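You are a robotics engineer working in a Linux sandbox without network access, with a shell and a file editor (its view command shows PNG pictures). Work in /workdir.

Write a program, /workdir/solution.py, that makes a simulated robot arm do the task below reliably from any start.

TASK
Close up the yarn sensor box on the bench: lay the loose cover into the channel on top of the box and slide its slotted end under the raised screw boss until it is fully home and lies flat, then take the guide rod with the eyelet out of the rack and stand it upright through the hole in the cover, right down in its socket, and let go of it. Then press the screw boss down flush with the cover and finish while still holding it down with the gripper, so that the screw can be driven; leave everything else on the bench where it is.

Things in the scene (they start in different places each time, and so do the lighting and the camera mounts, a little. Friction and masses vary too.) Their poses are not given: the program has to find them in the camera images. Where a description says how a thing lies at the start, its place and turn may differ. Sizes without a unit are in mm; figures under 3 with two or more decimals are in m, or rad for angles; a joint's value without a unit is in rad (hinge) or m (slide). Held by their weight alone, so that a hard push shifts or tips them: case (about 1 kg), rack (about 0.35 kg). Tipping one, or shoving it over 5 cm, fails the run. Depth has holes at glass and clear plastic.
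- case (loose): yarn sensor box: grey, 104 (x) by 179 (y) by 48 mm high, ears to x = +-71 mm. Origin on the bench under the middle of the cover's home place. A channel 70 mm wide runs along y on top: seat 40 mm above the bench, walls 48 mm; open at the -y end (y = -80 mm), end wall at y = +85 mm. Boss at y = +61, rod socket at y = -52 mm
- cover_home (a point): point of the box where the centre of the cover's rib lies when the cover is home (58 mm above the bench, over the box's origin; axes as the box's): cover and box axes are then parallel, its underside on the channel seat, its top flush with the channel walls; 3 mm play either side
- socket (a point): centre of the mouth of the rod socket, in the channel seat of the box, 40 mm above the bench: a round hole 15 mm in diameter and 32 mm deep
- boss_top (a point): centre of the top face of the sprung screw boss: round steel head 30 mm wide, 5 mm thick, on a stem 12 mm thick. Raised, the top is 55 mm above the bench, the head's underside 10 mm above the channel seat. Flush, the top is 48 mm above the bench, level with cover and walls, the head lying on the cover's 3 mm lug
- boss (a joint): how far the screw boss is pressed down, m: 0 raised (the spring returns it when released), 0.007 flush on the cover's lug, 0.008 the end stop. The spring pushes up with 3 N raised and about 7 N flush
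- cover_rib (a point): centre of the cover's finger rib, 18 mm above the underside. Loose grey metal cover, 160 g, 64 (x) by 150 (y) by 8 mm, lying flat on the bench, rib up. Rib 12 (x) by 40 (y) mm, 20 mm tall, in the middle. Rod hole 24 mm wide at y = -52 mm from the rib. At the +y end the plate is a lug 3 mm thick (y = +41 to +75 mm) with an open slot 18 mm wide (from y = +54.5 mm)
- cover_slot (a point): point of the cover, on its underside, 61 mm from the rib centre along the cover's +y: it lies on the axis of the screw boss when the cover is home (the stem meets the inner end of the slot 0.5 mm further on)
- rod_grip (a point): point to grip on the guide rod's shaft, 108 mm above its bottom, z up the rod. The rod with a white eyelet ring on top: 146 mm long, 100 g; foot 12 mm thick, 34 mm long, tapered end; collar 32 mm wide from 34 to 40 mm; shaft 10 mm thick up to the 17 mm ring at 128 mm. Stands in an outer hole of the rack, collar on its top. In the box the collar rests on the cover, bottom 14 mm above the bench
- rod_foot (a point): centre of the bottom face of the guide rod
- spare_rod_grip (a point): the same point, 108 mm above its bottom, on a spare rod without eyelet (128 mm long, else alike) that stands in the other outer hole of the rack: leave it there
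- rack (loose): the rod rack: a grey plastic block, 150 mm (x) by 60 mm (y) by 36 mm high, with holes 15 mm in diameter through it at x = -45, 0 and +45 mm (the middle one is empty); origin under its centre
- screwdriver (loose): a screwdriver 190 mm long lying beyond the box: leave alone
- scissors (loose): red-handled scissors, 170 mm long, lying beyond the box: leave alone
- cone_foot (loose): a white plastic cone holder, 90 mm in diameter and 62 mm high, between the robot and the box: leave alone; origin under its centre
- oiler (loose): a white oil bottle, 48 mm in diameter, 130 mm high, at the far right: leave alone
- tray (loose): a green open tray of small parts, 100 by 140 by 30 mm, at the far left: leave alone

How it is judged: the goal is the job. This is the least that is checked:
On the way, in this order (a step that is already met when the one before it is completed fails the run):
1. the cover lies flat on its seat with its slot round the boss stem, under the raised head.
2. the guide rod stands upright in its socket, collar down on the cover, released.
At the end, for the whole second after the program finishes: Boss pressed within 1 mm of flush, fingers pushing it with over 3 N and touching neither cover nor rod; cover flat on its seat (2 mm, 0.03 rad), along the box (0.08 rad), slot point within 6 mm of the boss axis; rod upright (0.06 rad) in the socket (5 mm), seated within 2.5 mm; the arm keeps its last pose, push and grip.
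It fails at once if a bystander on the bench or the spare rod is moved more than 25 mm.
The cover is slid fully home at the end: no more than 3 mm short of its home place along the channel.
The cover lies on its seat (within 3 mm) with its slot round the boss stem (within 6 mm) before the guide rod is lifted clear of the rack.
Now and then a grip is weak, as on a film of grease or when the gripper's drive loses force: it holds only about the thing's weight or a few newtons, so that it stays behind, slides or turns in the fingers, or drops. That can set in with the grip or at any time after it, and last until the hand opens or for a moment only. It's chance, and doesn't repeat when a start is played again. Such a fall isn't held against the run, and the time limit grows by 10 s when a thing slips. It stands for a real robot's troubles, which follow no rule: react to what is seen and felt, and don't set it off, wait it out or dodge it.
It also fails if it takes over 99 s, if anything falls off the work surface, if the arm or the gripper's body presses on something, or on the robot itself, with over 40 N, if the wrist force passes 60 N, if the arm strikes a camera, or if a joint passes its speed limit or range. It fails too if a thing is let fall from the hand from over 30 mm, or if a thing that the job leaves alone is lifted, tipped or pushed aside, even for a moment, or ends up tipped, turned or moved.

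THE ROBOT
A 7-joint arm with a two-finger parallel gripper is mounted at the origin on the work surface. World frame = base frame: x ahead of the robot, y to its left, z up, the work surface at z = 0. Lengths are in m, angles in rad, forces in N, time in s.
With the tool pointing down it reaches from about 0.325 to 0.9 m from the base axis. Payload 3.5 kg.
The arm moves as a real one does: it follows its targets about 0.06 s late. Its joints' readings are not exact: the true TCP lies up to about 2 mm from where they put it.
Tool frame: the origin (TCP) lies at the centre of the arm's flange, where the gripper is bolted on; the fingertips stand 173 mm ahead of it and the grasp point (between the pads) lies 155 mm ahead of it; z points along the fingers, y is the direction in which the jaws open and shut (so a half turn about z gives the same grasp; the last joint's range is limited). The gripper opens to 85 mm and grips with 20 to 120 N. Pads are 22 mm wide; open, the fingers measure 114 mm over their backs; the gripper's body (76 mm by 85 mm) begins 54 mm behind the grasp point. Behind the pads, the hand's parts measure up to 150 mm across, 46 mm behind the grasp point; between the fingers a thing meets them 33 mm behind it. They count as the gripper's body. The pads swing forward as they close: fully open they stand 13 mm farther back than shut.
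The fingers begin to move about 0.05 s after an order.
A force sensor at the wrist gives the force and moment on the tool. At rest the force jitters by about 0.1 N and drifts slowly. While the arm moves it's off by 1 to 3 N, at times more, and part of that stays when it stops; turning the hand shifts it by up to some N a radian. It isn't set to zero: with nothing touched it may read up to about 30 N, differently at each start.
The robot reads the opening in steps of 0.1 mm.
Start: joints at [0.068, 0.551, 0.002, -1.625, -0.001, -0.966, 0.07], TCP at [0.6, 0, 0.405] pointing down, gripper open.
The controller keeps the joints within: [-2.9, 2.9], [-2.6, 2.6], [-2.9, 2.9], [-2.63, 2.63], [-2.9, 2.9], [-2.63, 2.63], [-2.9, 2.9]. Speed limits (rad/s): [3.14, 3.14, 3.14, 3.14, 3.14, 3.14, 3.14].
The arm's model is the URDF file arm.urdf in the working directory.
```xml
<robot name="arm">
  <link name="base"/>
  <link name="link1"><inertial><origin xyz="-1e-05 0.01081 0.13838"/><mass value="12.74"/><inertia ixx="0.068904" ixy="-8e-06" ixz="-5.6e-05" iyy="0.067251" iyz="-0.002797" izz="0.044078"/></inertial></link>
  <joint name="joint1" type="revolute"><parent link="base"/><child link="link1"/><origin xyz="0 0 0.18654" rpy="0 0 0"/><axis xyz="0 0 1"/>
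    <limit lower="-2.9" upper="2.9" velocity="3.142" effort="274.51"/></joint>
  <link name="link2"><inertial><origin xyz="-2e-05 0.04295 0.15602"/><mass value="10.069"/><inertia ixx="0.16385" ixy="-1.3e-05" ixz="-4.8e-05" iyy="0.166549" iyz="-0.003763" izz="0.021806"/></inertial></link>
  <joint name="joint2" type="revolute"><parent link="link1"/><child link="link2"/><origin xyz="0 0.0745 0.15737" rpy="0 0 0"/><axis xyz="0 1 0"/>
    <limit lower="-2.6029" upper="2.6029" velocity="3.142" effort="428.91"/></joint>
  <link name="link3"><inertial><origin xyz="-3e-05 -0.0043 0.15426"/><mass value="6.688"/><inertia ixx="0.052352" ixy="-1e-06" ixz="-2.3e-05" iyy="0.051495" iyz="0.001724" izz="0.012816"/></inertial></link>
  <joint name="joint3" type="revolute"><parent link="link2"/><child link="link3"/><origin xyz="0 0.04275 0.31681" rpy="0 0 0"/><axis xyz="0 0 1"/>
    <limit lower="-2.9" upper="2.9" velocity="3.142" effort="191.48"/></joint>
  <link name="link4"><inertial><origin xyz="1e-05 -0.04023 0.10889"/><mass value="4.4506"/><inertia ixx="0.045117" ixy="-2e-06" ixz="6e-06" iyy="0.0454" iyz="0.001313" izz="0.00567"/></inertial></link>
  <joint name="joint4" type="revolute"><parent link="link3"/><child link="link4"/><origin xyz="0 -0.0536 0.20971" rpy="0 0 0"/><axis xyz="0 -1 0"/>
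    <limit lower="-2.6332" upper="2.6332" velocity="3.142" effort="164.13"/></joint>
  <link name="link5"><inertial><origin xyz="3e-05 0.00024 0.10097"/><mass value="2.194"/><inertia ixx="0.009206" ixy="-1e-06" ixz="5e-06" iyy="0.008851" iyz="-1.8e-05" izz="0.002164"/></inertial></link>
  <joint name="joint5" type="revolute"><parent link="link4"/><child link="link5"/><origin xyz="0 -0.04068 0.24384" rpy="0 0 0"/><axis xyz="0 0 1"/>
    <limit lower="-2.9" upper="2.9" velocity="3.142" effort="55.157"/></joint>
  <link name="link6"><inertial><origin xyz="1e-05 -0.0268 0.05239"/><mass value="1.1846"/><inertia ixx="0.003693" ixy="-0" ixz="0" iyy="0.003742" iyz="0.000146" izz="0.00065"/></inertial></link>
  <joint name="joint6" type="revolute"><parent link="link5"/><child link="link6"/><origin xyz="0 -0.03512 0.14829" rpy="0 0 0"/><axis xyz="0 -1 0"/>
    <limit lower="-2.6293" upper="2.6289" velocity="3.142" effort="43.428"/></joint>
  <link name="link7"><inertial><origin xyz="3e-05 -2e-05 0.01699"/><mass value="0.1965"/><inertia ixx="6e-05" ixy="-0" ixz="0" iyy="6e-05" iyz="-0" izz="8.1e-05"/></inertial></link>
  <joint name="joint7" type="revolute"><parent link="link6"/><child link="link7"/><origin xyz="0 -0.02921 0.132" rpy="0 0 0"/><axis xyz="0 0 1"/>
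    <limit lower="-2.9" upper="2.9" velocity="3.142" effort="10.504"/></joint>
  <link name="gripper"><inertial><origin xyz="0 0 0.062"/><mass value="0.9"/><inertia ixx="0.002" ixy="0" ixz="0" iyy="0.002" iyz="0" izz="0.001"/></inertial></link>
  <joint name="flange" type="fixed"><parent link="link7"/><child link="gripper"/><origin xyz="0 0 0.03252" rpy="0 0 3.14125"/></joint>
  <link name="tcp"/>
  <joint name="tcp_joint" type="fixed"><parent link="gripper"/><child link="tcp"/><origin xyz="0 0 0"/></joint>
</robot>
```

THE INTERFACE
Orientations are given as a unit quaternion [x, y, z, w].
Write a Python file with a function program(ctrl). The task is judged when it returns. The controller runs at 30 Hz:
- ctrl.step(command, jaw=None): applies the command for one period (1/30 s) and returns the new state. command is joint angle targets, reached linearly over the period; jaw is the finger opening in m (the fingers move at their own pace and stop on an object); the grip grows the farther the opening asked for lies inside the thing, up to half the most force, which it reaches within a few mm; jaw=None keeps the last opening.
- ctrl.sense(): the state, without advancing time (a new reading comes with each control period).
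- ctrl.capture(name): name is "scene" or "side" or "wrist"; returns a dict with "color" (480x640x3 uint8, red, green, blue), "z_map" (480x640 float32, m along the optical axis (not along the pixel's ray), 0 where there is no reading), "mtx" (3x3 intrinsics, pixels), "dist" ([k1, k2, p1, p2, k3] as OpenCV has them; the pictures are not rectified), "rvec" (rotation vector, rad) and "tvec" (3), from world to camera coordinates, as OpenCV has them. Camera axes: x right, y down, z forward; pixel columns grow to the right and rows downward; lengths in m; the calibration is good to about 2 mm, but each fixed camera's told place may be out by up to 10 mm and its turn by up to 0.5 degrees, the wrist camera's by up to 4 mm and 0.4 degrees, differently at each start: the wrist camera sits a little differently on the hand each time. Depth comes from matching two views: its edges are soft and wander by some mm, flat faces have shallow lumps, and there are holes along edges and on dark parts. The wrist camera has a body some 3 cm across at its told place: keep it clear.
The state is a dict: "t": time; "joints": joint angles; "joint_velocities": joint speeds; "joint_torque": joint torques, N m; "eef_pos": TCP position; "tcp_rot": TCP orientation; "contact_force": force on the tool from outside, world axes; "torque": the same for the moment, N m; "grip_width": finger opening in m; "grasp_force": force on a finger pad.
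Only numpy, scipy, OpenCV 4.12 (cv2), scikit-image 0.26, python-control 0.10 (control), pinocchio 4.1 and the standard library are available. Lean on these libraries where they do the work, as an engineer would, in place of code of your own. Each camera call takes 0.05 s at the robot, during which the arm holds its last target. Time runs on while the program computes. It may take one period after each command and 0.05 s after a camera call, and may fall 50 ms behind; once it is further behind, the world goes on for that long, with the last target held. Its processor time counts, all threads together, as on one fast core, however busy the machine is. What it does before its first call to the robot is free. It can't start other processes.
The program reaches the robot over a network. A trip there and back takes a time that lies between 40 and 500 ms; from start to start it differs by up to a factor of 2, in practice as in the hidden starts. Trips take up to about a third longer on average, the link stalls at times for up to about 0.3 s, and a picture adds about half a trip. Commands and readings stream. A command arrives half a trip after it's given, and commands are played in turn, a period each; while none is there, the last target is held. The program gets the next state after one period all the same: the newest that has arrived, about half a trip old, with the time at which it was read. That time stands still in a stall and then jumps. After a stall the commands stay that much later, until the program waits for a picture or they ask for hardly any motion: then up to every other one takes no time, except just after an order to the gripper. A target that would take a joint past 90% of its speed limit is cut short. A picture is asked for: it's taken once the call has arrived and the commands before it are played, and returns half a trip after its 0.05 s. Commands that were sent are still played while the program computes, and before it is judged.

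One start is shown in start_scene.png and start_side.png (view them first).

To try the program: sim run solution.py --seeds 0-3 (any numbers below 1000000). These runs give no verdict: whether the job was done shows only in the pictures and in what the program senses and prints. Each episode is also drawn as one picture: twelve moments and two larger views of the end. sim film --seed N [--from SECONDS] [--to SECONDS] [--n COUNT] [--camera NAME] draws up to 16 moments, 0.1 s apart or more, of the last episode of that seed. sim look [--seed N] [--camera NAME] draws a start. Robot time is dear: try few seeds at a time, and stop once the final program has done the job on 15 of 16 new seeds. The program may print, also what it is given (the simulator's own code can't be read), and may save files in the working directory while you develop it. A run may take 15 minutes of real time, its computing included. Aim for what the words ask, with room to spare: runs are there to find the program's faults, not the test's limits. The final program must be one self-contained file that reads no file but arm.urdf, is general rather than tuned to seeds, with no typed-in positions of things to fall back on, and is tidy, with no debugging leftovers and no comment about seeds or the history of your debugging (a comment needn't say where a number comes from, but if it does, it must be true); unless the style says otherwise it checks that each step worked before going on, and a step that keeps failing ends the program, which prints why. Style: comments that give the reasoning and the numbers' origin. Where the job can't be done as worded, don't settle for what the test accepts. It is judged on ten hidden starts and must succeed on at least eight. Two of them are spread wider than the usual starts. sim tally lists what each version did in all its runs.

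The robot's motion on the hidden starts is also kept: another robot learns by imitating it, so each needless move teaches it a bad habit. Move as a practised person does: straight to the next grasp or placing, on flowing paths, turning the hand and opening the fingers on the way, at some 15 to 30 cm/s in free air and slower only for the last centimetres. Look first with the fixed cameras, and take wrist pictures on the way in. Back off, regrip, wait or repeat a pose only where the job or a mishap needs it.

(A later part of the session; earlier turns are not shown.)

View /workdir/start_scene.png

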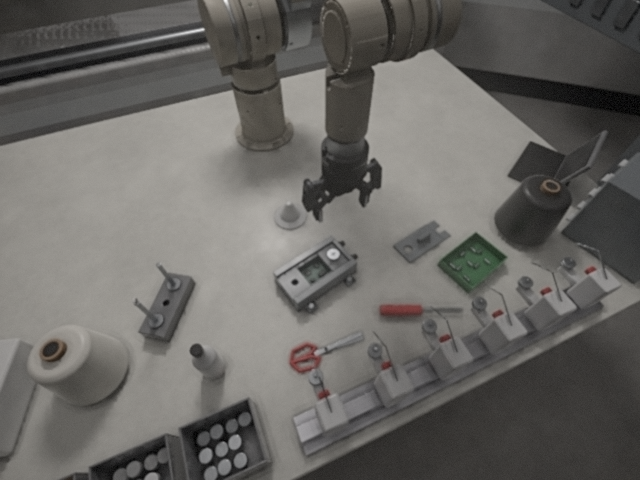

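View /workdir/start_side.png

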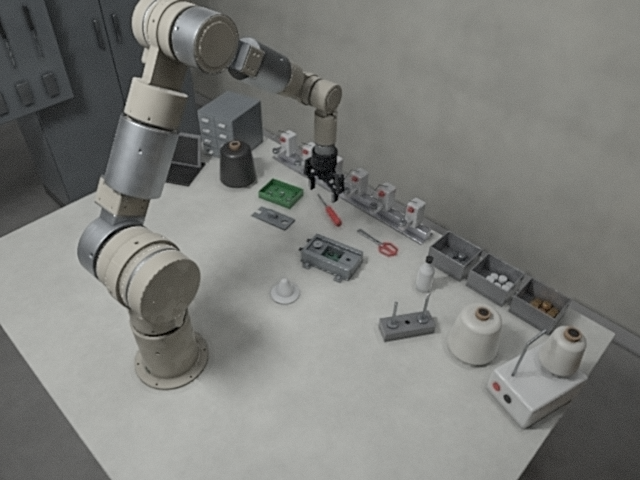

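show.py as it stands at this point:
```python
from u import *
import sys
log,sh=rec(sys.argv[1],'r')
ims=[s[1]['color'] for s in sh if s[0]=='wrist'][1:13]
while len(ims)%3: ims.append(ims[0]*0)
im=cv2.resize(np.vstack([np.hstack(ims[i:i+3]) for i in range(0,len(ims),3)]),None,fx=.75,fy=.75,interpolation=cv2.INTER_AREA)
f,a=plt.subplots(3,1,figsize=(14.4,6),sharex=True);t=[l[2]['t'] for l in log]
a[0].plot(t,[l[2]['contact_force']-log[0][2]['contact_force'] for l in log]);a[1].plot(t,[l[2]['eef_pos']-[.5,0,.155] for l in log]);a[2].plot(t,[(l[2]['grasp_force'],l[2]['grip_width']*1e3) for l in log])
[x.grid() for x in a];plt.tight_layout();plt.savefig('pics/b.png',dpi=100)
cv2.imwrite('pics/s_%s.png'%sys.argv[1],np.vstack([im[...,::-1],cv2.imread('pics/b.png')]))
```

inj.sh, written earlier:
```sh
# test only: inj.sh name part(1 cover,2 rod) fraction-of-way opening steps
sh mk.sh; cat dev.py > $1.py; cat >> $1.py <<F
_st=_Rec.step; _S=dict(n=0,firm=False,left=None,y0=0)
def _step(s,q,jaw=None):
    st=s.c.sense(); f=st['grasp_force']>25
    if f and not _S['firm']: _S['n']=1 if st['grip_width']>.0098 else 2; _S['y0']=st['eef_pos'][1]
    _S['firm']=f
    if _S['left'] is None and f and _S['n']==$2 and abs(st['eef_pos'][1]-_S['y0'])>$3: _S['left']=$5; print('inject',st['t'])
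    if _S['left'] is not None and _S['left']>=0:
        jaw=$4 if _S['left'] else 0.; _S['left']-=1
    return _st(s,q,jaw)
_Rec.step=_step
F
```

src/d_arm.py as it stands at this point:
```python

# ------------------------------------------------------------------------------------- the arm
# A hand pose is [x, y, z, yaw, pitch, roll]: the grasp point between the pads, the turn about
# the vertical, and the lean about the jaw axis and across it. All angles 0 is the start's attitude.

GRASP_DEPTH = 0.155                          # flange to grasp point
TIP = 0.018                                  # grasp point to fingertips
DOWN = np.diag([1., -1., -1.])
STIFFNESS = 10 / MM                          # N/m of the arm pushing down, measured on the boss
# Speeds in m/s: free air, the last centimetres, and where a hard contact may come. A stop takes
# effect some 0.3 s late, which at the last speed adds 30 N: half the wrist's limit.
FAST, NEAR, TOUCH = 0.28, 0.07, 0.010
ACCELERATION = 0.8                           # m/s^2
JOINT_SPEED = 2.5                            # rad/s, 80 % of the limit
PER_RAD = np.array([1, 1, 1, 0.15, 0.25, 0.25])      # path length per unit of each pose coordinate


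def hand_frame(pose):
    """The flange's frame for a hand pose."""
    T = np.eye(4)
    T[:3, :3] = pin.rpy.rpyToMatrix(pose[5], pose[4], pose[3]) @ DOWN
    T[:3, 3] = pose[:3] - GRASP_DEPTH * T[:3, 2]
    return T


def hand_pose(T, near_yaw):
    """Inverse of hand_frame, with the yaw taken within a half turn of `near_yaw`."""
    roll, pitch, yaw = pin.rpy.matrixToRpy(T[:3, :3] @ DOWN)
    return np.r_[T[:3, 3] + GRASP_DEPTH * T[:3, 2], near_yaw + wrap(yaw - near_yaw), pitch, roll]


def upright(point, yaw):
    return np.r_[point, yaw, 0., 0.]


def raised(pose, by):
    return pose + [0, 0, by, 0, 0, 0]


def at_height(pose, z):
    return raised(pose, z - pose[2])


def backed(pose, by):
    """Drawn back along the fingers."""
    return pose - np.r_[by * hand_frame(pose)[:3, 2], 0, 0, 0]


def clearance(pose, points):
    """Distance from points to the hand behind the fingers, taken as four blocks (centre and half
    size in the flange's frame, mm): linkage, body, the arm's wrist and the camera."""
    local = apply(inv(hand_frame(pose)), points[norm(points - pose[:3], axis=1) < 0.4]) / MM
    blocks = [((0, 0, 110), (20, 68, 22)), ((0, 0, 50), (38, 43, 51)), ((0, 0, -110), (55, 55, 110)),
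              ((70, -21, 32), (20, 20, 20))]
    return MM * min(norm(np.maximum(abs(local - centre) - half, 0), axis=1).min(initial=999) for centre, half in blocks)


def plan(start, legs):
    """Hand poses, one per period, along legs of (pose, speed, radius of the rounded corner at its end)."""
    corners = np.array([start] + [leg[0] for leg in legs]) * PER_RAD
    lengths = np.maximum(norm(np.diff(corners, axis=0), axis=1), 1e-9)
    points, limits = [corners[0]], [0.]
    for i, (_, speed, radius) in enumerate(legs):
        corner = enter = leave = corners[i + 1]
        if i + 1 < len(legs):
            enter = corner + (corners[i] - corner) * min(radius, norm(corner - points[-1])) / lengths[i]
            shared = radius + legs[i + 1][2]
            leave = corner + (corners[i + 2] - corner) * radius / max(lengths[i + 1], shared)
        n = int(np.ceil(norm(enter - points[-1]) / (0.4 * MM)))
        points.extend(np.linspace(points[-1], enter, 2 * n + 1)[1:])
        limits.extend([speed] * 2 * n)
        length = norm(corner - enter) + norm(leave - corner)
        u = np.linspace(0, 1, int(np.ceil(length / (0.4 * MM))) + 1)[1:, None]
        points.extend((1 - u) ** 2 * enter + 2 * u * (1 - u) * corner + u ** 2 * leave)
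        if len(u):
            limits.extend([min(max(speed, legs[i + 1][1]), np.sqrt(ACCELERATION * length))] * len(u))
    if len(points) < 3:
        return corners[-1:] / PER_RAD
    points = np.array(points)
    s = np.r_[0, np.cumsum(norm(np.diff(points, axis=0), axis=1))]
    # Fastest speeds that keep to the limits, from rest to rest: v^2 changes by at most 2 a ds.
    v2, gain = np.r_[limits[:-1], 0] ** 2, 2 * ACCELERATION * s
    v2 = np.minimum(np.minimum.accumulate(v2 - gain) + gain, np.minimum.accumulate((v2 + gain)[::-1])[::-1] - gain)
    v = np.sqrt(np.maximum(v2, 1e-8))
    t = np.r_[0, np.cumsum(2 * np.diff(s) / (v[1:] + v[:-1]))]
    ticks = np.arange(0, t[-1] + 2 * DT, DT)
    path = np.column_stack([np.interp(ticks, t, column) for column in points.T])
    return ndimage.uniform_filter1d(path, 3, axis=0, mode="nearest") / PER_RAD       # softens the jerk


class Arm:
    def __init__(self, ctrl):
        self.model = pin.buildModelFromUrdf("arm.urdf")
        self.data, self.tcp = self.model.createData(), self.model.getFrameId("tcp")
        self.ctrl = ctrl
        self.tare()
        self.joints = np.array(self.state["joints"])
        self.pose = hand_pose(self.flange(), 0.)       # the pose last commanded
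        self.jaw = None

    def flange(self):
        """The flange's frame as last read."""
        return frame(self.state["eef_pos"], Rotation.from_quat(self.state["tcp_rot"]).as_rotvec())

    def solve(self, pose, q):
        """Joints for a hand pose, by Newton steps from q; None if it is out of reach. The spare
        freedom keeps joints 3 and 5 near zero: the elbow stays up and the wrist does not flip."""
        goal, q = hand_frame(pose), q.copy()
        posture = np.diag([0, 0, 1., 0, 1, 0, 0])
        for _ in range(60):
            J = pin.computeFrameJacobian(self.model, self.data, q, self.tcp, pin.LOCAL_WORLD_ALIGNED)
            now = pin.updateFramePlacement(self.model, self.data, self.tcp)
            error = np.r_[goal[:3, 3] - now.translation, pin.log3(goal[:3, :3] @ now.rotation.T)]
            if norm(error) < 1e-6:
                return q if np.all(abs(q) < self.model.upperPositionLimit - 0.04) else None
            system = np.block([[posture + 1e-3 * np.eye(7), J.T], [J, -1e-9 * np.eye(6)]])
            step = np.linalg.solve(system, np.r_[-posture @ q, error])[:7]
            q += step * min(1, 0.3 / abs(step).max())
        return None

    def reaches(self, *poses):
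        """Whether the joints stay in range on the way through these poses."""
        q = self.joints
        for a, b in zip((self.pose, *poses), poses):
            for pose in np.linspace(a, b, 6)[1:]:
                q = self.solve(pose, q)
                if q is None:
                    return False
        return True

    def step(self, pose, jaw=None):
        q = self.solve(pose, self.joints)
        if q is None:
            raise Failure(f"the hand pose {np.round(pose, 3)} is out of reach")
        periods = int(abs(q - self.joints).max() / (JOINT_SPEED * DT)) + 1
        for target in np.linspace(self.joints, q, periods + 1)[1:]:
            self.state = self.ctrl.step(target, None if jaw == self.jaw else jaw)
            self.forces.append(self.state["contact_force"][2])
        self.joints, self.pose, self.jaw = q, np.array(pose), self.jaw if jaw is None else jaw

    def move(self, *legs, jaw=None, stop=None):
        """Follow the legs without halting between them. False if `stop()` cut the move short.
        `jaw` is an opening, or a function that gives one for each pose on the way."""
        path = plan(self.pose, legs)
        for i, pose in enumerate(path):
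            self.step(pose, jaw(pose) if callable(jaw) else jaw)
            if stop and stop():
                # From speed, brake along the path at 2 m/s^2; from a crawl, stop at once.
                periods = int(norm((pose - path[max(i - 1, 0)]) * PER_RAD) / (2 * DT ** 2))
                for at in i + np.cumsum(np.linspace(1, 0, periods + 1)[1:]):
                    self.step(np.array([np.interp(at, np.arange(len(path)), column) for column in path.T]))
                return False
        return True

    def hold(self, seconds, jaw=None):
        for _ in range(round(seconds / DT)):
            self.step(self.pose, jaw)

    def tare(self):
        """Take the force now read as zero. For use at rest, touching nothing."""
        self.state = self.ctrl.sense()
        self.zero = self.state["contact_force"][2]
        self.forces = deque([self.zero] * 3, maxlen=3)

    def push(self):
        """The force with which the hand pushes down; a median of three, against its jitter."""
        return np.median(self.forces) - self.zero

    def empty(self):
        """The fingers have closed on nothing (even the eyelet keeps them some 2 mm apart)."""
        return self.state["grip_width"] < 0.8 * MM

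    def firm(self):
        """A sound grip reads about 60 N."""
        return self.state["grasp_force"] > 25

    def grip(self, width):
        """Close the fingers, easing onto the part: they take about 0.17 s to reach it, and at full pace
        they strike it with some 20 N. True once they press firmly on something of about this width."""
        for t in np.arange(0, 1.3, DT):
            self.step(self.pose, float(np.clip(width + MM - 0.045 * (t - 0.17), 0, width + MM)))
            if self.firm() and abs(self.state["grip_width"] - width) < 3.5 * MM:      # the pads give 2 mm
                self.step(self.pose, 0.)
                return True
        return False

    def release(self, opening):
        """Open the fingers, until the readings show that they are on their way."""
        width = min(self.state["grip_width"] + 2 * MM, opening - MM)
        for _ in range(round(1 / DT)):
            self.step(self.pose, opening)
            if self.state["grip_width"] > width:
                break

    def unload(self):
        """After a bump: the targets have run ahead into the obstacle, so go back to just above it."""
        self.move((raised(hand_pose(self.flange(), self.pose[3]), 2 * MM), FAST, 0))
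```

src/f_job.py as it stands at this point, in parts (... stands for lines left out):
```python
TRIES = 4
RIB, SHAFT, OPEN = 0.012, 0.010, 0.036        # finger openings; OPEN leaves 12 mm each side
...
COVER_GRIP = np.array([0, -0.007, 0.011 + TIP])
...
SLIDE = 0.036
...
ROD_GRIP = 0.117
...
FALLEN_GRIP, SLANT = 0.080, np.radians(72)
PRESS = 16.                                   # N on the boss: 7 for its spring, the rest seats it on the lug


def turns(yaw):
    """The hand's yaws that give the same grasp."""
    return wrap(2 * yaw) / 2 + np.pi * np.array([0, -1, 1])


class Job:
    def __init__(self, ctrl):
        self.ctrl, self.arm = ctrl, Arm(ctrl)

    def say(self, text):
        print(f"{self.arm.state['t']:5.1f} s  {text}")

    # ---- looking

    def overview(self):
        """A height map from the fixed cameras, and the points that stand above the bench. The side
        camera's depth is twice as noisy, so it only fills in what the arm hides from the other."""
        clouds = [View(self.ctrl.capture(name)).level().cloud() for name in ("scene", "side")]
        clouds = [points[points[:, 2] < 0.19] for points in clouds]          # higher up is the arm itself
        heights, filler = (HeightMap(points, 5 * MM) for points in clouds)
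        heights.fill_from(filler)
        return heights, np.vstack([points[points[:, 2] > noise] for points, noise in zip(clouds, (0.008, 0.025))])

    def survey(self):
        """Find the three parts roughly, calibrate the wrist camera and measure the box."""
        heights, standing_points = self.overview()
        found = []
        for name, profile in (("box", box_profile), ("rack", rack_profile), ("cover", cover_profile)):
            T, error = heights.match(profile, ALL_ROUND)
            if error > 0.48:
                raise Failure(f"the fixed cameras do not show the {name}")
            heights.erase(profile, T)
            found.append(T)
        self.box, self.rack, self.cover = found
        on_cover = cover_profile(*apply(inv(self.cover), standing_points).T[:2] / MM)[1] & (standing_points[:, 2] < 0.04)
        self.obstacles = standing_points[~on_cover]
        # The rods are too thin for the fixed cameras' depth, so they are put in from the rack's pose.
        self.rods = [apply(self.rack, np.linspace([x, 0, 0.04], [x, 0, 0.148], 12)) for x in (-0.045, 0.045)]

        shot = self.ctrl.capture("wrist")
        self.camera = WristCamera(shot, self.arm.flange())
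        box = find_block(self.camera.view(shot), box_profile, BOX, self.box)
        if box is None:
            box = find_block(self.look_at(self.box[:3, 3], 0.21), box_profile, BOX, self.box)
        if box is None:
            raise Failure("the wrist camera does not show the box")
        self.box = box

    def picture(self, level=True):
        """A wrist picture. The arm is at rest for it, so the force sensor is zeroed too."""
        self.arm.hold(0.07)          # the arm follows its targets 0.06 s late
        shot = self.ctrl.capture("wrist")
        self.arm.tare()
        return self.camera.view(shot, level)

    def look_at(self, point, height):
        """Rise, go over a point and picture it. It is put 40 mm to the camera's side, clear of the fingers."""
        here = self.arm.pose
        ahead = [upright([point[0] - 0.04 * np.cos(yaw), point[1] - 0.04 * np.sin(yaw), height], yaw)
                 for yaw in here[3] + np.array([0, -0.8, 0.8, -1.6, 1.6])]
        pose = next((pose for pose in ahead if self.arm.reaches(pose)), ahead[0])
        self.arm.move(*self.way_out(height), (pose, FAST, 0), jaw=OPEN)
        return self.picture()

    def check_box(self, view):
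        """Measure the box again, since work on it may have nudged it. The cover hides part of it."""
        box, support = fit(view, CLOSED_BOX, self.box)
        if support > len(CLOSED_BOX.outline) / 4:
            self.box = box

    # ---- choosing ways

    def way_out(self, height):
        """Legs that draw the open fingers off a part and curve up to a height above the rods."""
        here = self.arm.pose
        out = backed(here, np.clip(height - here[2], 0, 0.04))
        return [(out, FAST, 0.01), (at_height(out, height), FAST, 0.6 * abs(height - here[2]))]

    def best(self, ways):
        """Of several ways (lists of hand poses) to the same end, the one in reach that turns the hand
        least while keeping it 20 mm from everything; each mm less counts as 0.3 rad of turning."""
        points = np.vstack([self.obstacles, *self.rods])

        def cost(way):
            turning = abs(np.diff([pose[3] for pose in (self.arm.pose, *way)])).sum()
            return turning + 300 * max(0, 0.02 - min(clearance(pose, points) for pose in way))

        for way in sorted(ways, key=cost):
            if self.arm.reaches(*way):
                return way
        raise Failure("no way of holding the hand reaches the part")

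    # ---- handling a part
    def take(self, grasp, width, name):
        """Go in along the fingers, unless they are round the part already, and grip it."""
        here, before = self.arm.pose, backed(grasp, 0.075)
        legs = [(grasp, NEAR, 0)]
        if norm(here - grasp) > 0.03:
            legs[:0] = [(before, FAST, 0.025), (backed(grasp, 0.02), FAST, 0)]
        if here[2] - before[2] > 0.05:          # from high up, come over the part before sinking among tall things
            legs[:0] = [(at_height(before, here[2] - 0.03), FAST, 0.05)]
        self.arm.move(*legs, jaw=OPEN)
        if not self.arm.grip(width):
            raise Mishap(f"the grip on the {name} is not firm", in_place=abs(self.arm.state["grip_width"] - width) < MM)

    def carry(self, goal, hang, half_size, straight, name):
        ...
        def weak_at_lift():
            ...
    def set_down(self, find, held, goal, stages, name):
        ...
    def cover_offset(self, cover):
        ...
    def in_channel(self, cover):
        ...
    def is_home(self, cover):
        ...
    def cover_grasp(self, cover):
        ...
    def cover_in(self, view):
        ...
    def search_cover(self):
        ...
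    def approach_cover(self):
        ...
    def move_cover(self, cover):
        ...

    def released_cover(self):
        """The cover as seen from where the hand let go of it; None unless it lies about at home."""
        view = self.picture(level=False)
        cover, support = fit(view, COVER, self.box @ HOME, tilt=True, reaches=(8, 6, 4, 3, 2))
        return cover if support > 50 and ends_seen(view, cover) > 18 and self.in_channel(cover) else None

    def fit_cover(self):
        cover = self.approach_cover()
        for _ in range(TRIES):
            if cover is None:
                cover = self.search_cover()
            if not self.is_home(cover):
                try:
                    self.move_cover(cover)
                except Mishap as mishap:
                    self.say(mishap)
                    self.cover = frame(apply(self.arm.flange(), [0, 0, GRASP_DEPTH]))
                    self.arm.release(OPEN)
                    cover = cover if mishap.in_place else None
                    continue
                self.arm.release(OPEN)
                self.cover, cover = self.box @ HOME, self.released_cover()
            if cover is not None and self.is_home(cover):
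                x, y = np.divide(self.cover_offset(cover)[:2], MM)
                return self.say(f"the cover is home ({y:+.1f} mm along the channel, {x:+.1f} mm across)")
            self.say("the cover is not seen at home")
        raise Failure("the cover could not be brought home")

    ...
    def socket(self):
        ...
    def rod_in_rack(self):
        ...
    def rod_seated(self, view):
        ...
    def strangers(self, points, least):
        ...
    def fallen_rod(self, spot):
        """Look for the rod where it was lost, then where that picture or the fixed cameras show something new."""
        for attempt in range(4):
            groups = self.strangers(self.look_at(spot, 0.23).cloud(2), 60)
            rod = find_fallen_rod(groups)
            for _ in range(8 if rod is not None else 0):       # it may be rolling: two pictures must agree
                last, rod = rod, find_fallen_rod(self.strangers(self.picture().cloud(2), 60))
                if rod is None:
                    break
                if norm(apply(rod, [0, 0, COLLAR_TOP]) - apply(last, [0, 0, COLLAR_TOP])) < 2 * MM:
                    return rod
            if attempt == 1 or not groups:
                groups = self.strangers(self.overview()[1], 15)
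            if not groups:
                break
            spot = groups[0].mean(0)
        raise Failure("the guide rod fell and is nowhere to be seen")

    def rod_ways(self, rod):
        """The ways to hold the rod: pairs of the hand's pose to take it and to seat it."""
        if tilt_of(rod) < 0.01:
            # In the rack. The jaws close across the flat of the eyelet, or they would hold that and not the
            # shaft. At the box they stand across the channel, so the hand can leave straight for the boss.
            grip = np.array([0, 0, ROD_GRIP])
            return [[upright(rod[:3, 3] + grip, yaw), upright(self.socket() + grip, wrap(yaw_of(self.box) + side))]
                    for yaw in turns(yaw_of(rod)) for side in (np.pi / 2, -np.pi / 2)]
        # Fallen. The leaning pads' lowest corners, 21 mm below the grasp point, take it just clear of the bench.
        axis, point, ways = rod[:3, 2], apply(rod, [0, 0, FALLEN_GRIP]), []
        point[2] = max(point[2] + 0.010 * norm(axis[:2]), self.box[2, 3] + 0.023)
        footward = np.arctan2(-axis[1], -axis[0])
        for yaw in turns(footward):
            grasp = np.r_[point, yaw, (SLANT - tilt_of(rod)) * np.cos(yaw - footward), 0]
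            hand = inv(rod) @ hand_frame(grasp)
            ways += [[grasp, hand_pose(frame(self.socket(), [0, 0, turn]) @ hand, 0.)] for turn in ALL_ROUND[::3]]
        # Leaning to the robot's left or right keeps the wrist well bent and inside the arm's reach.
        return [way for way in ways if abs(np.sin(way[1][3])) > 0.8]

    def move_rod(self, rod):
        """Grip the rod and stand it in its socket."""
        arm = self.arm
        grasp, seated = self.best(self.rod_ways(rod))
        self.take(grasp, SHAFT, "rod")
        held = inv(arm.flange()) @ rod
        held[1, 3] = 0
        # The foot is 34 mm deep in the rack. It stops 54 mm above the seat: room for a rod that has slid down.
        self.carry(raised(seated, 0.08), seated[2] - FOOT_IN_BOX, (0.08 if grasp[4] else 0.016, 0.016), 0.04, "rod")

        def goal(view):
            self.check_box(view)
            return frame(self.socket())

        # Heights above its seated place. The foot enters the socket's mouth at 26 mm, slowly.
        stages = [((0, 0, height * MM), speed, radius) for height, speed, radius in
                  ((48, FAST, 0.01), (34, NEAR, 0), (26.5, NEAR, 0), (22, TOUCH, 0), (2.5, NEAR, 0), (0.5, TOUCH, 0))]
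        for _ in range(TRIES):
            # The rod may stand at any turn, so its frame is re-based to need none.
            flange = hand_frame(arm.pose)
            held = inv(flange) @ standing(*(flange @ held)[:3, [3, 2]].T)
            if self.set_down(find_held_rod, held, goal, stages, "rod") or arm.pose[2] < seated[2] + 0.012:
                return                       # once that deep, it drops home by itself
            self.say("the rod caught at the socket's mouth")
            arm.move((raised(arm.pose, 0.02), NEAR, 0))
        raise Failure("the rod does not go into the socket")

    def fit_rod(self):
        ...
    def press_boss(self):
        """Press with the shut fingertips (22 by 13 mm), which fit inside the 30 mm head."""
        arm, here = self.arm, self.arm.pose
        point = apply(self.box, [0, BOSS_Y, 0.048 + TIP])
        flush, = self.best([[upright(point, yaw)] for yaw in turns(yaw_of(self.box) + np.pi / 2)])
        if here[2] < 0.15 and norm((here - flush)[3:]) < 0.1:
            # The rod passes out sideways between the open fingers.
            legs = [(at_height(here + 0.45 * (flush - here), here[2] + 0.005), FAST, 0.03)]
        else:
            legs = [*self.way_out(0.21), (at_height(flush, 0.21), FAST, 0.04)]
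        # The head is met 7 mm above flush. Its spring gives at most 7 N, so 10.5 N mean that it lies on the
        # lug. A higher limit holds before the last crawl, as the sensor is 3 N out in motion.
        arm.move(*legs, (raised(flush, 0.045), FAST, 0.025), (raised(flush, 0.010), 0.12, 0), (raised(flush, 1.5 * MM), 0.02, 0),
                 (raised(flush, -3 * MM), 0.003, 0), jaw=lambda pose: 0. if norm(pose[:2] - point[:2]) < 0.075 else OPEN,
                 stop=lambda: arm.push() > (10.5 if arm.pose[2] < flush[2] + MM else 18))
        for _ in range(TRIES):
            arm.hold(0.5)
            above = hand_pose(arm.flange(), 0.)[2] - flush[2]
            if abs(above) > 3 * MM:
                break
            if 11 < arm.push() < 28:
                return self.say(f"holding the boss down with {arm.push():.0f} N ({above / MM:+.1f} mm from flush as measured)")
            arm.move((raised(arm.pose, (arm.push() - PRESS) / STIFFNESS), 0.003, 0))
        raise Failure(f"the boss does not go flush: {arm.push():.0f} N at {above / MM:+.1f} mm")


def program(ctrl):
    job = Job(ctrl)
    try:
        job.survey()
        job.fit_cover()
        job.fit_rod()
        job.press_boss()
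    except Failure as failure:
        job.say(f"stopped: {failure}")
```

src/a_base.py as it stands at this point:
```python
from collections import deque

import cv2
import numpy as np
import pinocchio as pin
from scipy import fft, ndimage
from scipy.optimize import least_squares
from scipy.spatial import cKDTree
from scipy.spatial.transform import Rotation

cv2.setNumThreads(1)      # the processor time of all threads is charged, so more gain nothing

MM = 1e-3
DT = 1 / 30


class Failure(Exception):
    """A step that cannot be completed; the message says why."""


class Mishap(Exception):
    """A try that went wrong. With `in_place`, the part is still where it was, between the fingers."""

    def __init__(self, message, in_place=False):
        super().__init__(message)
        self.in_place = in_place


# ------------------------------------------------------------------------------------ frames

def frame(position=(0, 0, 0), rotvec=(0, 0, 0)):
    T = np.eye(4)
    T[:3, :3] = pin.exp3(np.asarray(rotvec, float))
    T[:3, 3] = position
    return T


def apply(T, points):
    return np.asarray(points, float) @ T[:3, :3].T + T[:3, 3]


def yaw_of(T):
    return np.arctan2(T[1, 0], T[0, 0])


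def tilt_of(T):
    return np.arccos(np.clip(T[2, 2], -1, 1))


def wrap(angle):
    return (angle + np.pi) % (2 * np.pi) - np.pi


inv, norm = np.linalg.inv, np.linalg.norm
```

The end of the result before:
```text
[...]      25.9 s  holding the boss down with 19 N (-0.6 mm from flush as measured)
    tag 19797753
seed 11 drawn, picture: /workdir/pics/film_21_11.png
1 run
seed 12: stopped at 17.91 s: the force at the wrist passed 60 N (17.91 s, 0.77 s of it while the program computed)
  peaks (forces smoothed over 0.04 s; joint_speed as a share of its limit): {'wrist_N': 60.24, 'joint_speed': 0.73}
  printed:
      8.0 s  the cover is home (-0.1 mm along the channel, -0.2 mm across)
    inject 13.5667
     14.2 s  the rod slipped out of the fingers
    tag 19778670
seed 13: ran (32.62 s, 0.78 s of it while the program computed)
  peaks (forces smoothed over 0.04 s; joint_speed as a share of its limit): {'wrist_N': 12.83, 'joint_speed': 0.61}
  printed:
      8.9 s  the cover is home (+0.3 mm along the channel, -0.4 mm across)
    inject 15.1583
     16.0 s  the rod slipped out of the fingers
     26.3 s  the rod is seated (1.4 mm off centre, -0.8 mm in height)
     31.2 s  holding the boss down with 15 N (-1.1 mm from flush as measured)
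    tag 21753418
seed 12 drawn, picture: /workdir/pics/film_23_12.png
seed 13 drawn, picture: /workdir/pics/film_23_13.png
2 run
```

```bash
cd /workdir; python3 show.py 19778670; python3 show.py 21753418; sim film --seed 12 --from 13.4 --to 17.9 --n 12
```

View /workdir/pics/s_19778670.png

View /workdir/pics/s_21753418.png

View /workdir/pics/film_23_12.png

```text
picture: /workdir/pics/part_0_12.png
```

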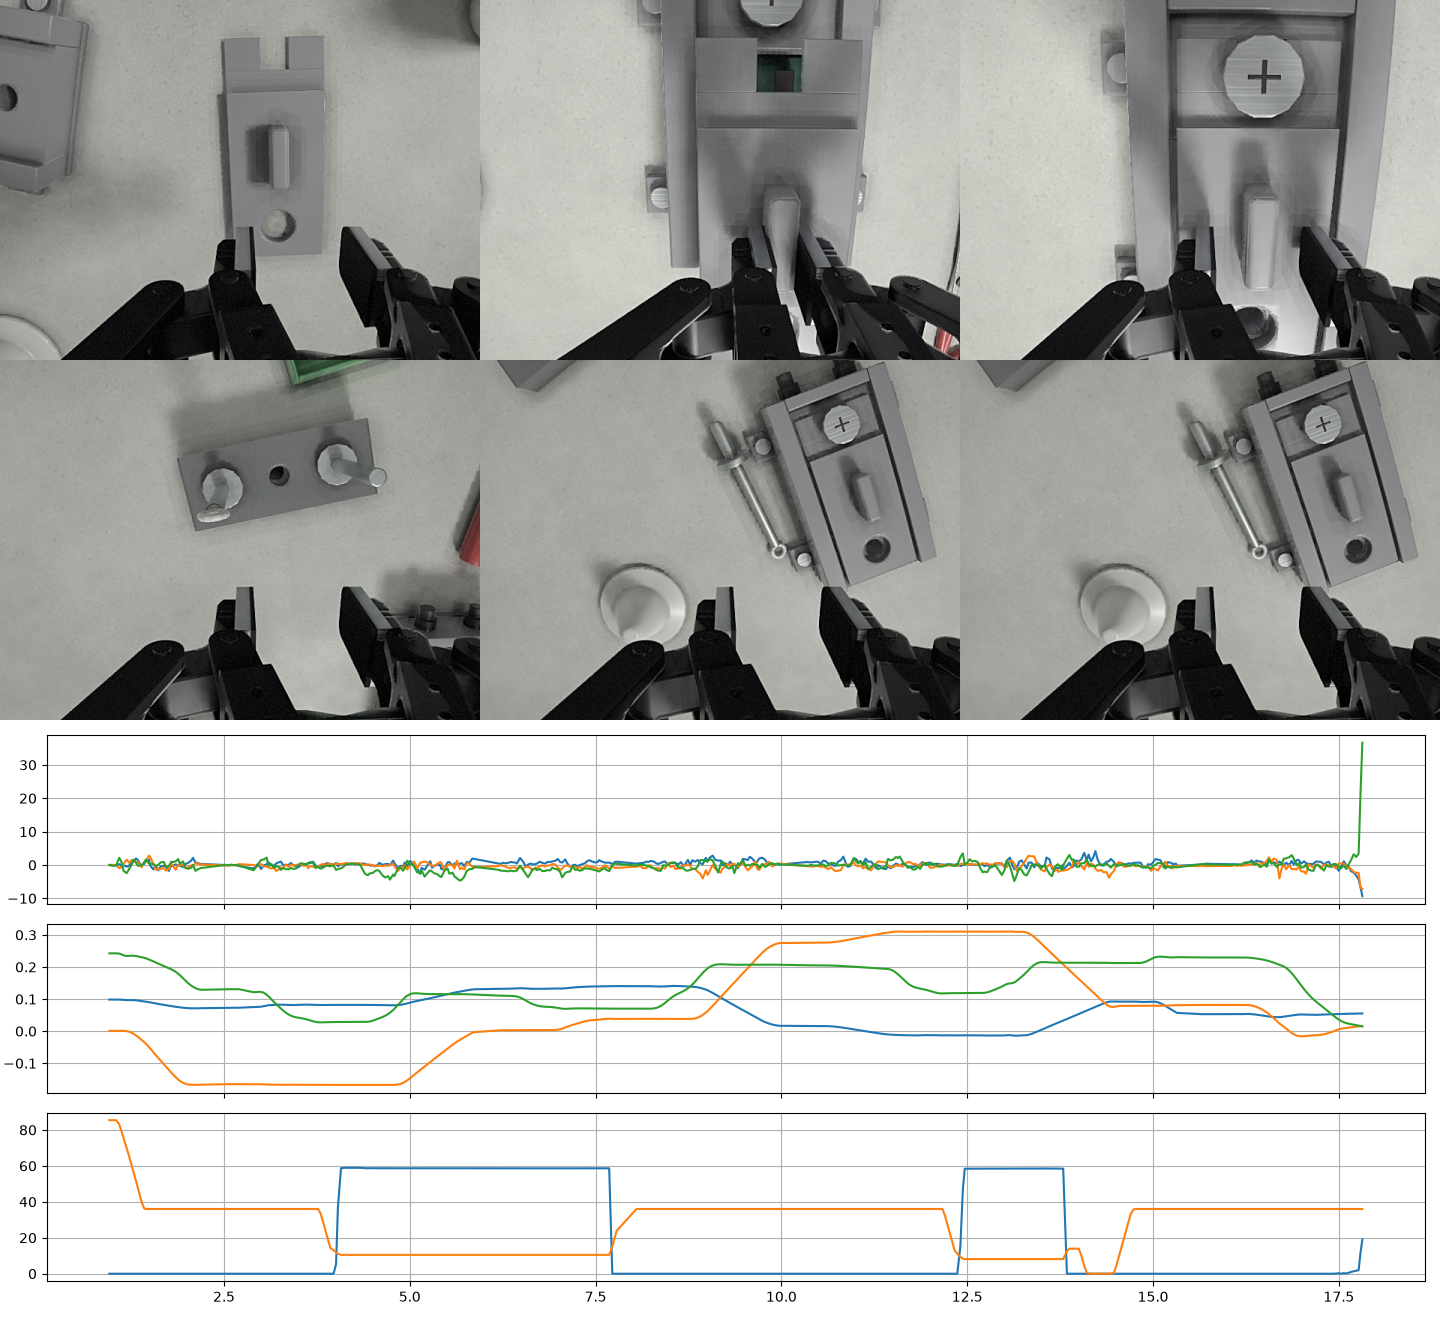

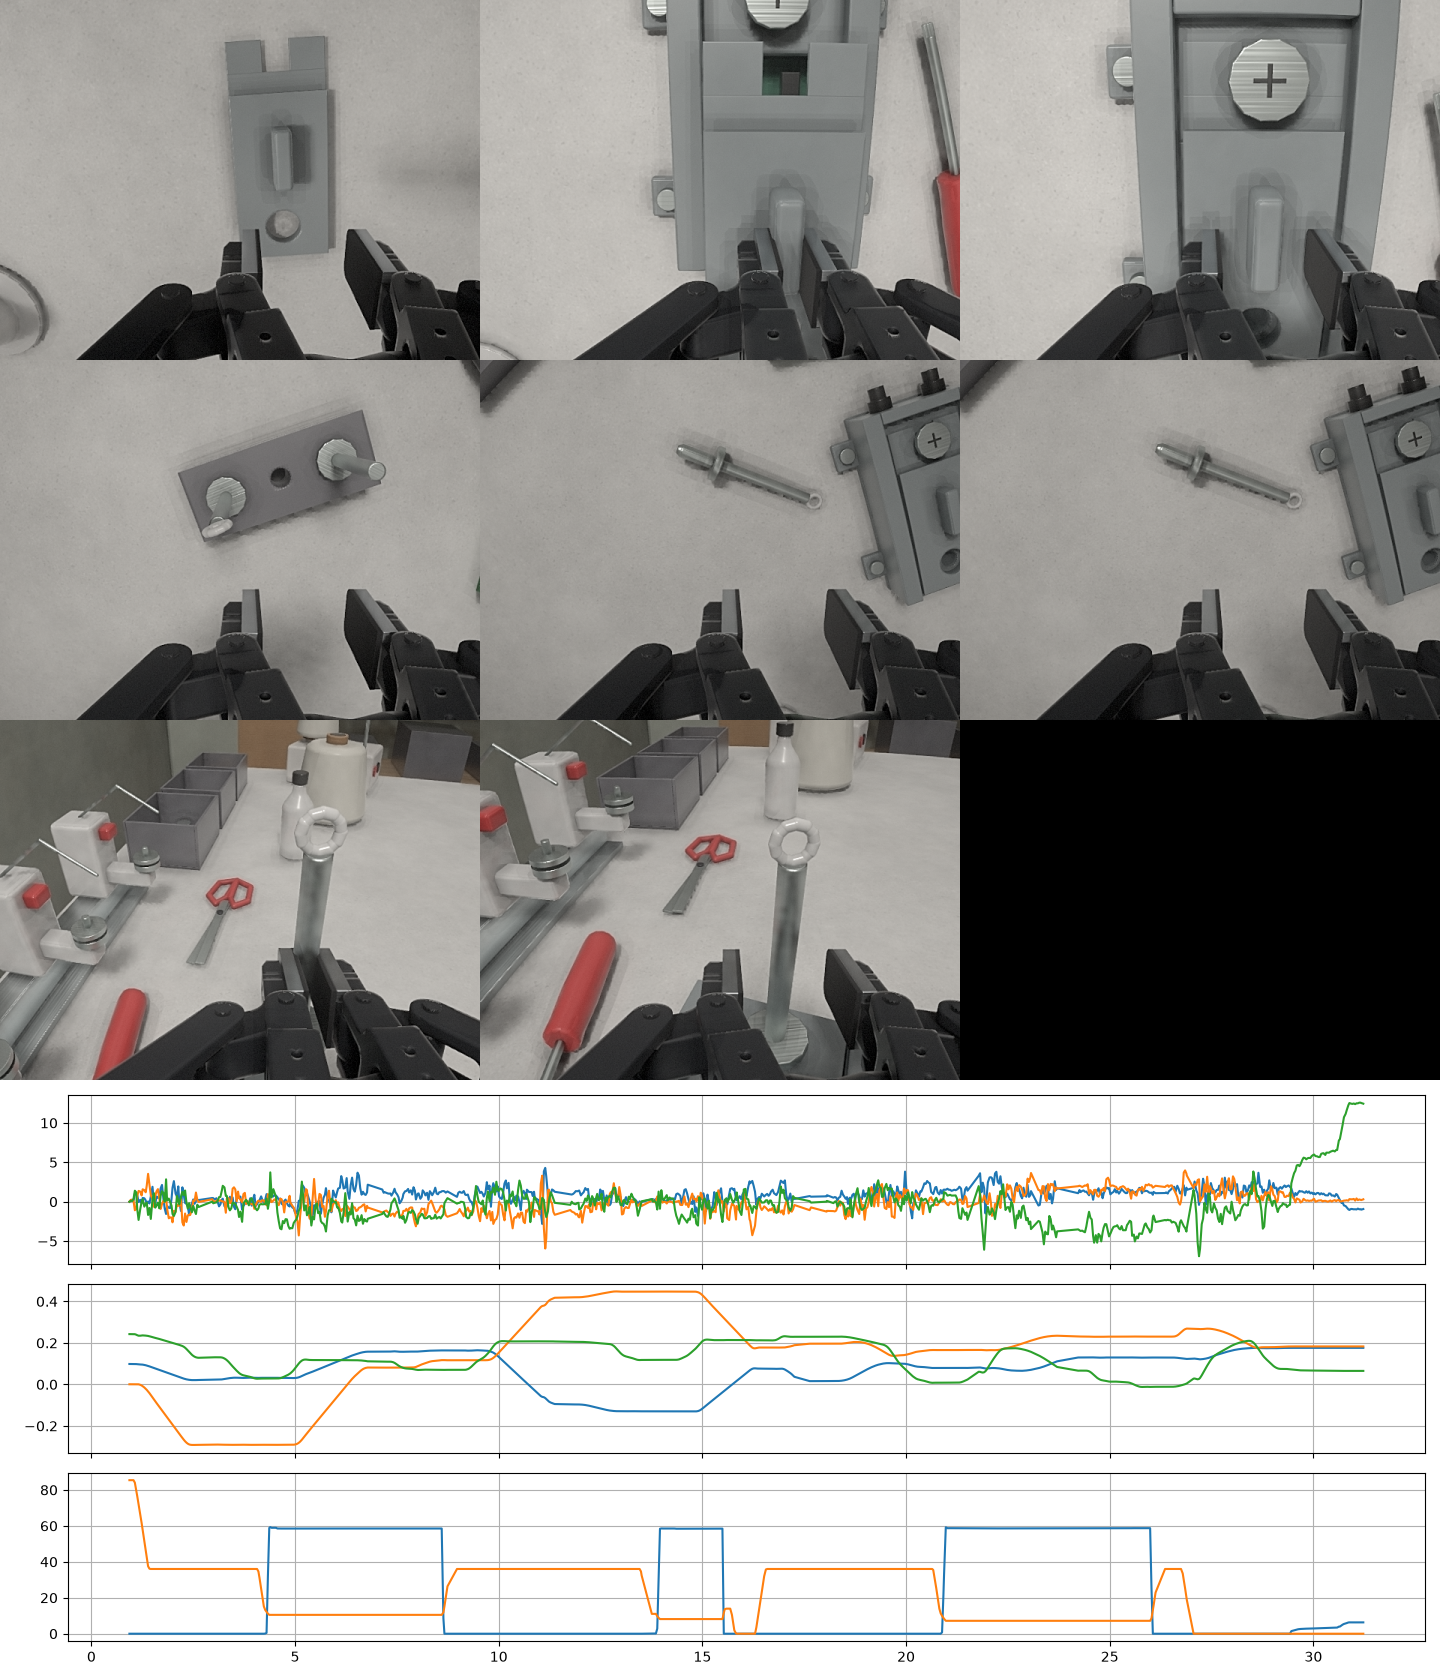

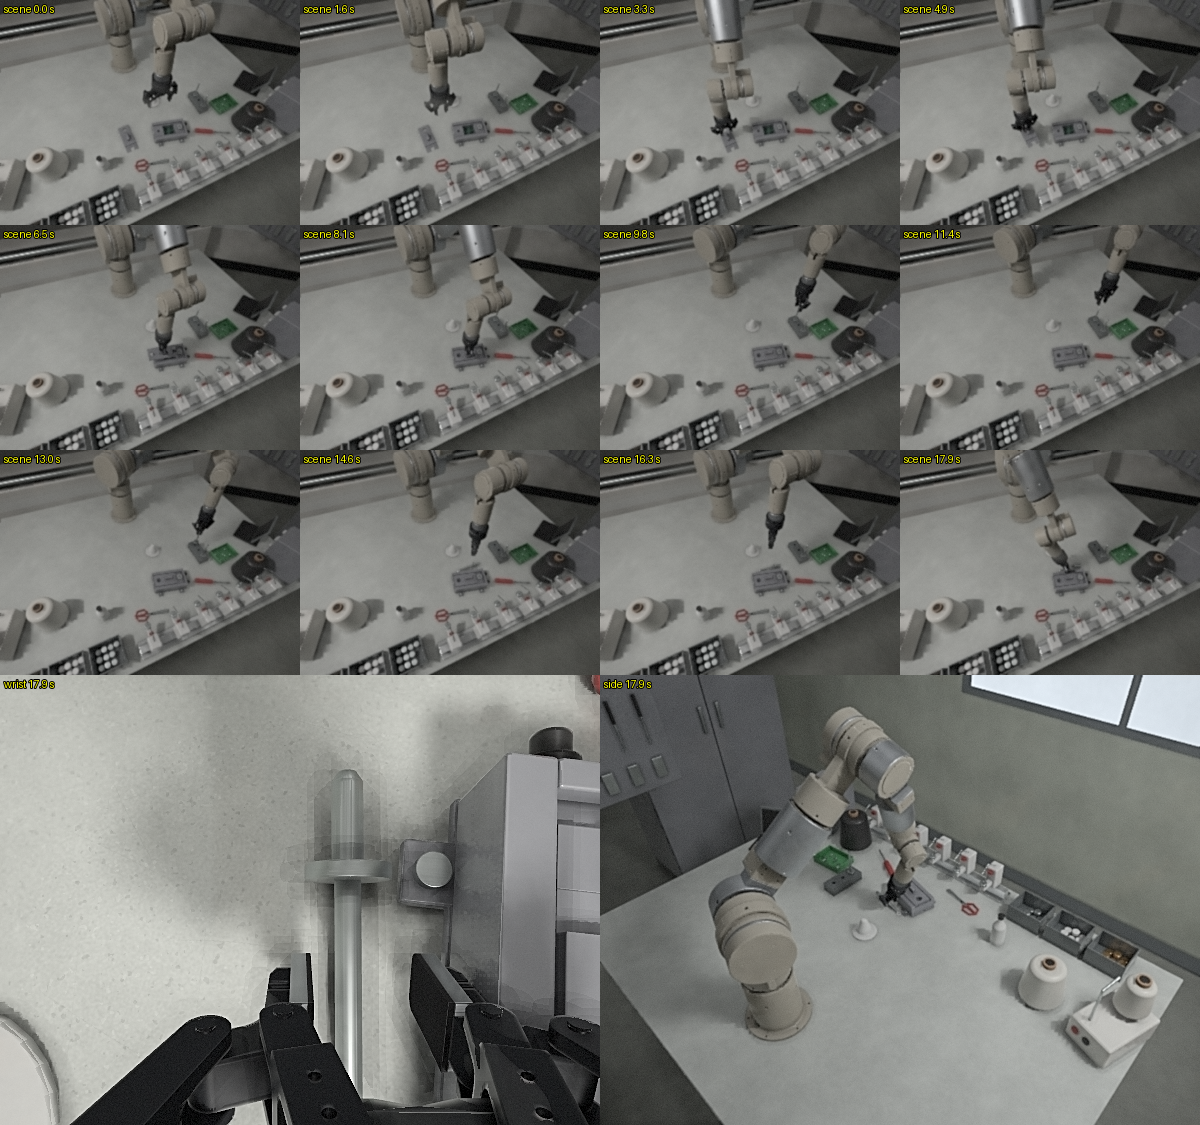

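```bash
cd /workdir; python3 - <<'E'
def rep(s,a,b):
    assert a in s,a
    return s.replace(a,b)
s=open('src/d_arm.py').read()
s=rep(s,'''behind the fingers, taken as four blocks (centre and half
    size in the flange's frame, mm): linkage,''','''behind the pads, taken as five blocks (centre and half
    size in the flange's frame, mm): knuckles, linkage,''')
s=rep(s,'''[((0, 0, 110), (20, 68, 22)), ((0, 0, 50), (38, 43, 51)), ((0, 0, -110), (55, 55, 110)),
              (''','''[((0, 0, 130), (16, 35, 12)), ((0, 0, 98), (20, 68, 22)), ((0, 0, 50), (38, 43, 51)),
              ((0, 0, -110), (55, 55, 110)), (''')
open('src/d_arm.py','w').write(s)
s=open('src/f_job.py').read()
a=s.index('    def best(');b=s.index('        for way in sorted')
s=s[:a]+'''    def room(self, pose):
        return clearance(pose, np.vstack([self.obstacles, *self.rods]))

    def best(self, ways):
        """Of several ways (lists of hand poses) to the same end, the one in reach that turns the hand least
        while keeping it 20 mm from everything; each mm less counts as 0.3 rad. The first turn counts
        double, as later ones are made on the way, and a sideways lean is a last resort."""
        def cost(way):
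            turning = abs(np.diff([pose[3] for pose in (self.arm.pose, *way)]))
            return turning.sum() + turning[0] + 5 * abs(way[0][5]) + sum(300 * max(0, 0.02 - self.room(pose)) for pose in way)

'''+s[b:]
s=rep(s,'''        self.obstacles = standing_points[~on_cover]
''','''        self.obstacles = thinned(standing_points[~on_cover])
''')
s=rep(s,'''class Job:''','''def thinned(points):
    """One point per 6 mm cube."""
    return points[np.unique(np.round(points / (6 * MM)) @ [1e6, 1e3, 1], return_index=True)[1]]


class Job:''')
a=s.index('    def take(');b=s.index('        if not self.arm.grip')
s=s[:a]+'''    def take(self, grasp, width, name, opening=OPEN):
        """Go in along the fingers, unless they are round the part already, and grip it."""
        here, before, tight = self.arm.pose, backed(grasp, 0.075), self.room(grasp) < 5 * MM
        legs = [(grasp, TOUCH if tight else NEAR, 0)]
        if norm(here - grasp) > 0.03:
            legs[:0] = [(before, FAST, 0.025), (backed(grasp, 0.045 if tight else 0.02), FAST, 0)]
        if here[2] - before[2] > 0.05:          # from high up, come over the part before sinking among tall things
            legs[:0] = [(at_height(before, here[2] - 0.03), FAST, 0.05)]
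        if not self.arm.move(*legs, jaw=opening, stop=lambda: tight and self.arm.push() > 10):
            self.arm.unload()
            raise Mishap(f"the hand touched something on its way to the {name}")
'''+s[b:]
s=rep(s,'''        self.take(grasp, SHAFT, "rod")''','''        fallen = tilt_of(rod) > 0.01
        self.take(grasp, SHAFT, "rod", SHAFT + 0.009 if fallen else OPEN)       # it may have rolled against something''')
s=rep(s,"0.08 if grasp[4] else","0.08 if fallen else")
a=s.index('        for yaw in turns(footward)');b=s.index("        # Leaning to the robot")
s=s[:a]+'''        for yaw, aside in product(turns(footward), (0, 0.2, -0.2)):
            # Leaning aside, about the rod, gets past a wall; the lower fingertip then dips 3 mm more.
            hand = hand_frame(np.r_[point, yaw, (SLANT - tilt_of(rod)) * np.cos(yaw - footward), 0])
            hand = frame(rotvec=[0, 0, aside]) @ inv(rod) @ hand @ frame([0, 0, -0.015 * abs(aside)])
            ways += [[hand_pose(rod @ hand, yaw), hand_pose(frame(self.socket(), [0, 0, turn]) @ hand, 0.)]
                     for turn in ALL_ROUND[::3]]
'''+s[b:]
s=rep(s,'''            groups = self.strangers(self.look_at(spot, 0.23).cloud(2), 60)
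''','''            view = self.look_at(spot, 0.23)
            self.check_box(view)
            cover = self.cover_in(view)
            if cover is not None and self.in_channel(cover) and not self.is_home(cover):
                self.say("the fall has knocked the cover back")
                self.fit_cover(cover)
                continue
            groups = self.strangers(view.cloud(2), 60)
''')
s=rep(s,'''    def fit_cover(self):
        cover = self.approach_cover()
''','''    def fit_cover(self, cover):
        """Bring the cover home from where it was measured (None: it has to be found), and see that it is."""
''')
s=rep(s,"job.fit_cover()","job.fit_cover(job.approach_cover())")
a=s.index('    def check_box');b=s.index('    # ---- choosing')
s=s[:a]+'''    def check_box(self, view):
        """Measure the box again if enough of it shows, since work on it may have nudged it."""
        box, support = fit(view, CLOSED_BOX, self.box)
        if support < len(CLOSED_BOX.outline) / 3:
            box = find_block(view, box_profile, CLOSED_BOX, self.box)
        if box is not None:
            self.box = box

'''+s[b:]
a=s.index('        if here[2] < 0.15 and');b=s.index('        # The head is met')
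s=s[:a]+'''        legs = []
        if here[2] < 0.15 and norm((here - flush)[3:]) < 0.1:
            # The rod passes out sideways between the open fingers.
            legs = [(at_height(here + 0.45 * (flush - here), here[2] + 0.005), FAST, 0.03)]
        else:
            # After a mishap the hand has to turn first, above the rod, which shifts the force sensor's zero.
            arm.move(*self.way_out(0.21), (at_height(flush, 0.21), FAST, 0))
            arm.hold(0.4)
            arm.tare()
'''+s[b:]
open('src/f_job.py','w').write(s)
E
sed -i 's/^from collections import deque/from collections import deque\nfrom itertools import product/' src/a_base.py
sh inj.sh t2 2 0.05 0.014 6; sim run t2.py --seeds 12; sh inj.sh t1 1 0.10 0.016 5; sim run t1.py --seeds 12;  sh inj.sh t3 1 0.04 0.0121 2; sim run t3.py --seeds 14; sh inj.sh t4 2 0.06 0.0101 2; sim run t4.py --seeds 15
```

```text
seed 12: ran (33.72 s, 0.89 s of it while the program computed)
  peaks (forces smoothed over 0.04 s; joint_speed as a share of its limit): {'wrist_N': 13.67, 'joint_speed': 0.75}
  printed:
      7.9 s  the cover is home (-0.0 mm along the channel, -0.2 mm across)
     13.9 s  the grip on the rod went weak, so it was put back
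    inject 15.8083
     16.4 s  the rod slipped out of the fingers
     26.7 s  the rod is seated (0.7 mm off centre, -0.1 mm in height)
     32.3 s  holding the boss down with 14 N (-0.8 mm from flush as measured)
    tag 19778670
seed 12 drawn, picture: /workdir/pics/film_24_12.png
1 run
seed 12: ran (25.67 s, 0.58 s of it while the program computed)
  peaks (forces smoothed over 0.04 s; joint_speed as a share of its limit): {'wrist_N': 13.29, 'joint_speed': 0.61}
  printed:
    inject 5.2833
      6.0 s  the cover slipped out of the fingers
     11.6 s  the cover is home (-0.3 mm along the channel, +0.0 mm across)
     20.9 s  the rod is seated (0.6 mm off centre, -1.0 mm in height)
     24.3 s  holding the boss down with 13 N (-1.2 mm from flush as measured)
    tag 19778670
seed 12 drawn, picture: /workdir/pics/film_25_12.png
1 run
seed 14: ran (20.72 s, 0.56 s of it while the program computed)
  peaks (forces smoothed over 0.04 s; joint_speed as a share of its limit): {'wrist_N': 19.36, 'joint_speed': 0.5}
  printed:
    inject 5.2083
      8.2 s  the cover is home (-0.8 mm along the channel, +0.2 mm across)
     16.3 s  the rod is seated (0.2 mm off centre, -0.5 mm in height)
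     19.3 s  holding the boss down with 19 N (-0.7 mm from flush as measured)
    tag 24595471
seed 14 drawn, picture: /workdir/pics/film_26_14.png
1 run
seed 15: ran (24.23 s, 0.55 s of it while the program computed)
  peaks (forces smoothed over 0.04 s; joint_speed as a share of its limit): {'wrist_N': 14.77, 'joint_speed': 0.42}
  printed:
      9.7 s  the cover is home (-0.2 mm along the channel, -0.2 mm across)
    inject 15.625
     19.4 s  the rod is seated (0.6 mm off centre, -0.3 mm in height)
     22.8 s  holding the boss down with 15 N (-0.7 mm from flush as measured)
    tag 26296984
seed 15 drawn, picture: /workdir/pics/film_27_15.png
1 run
```

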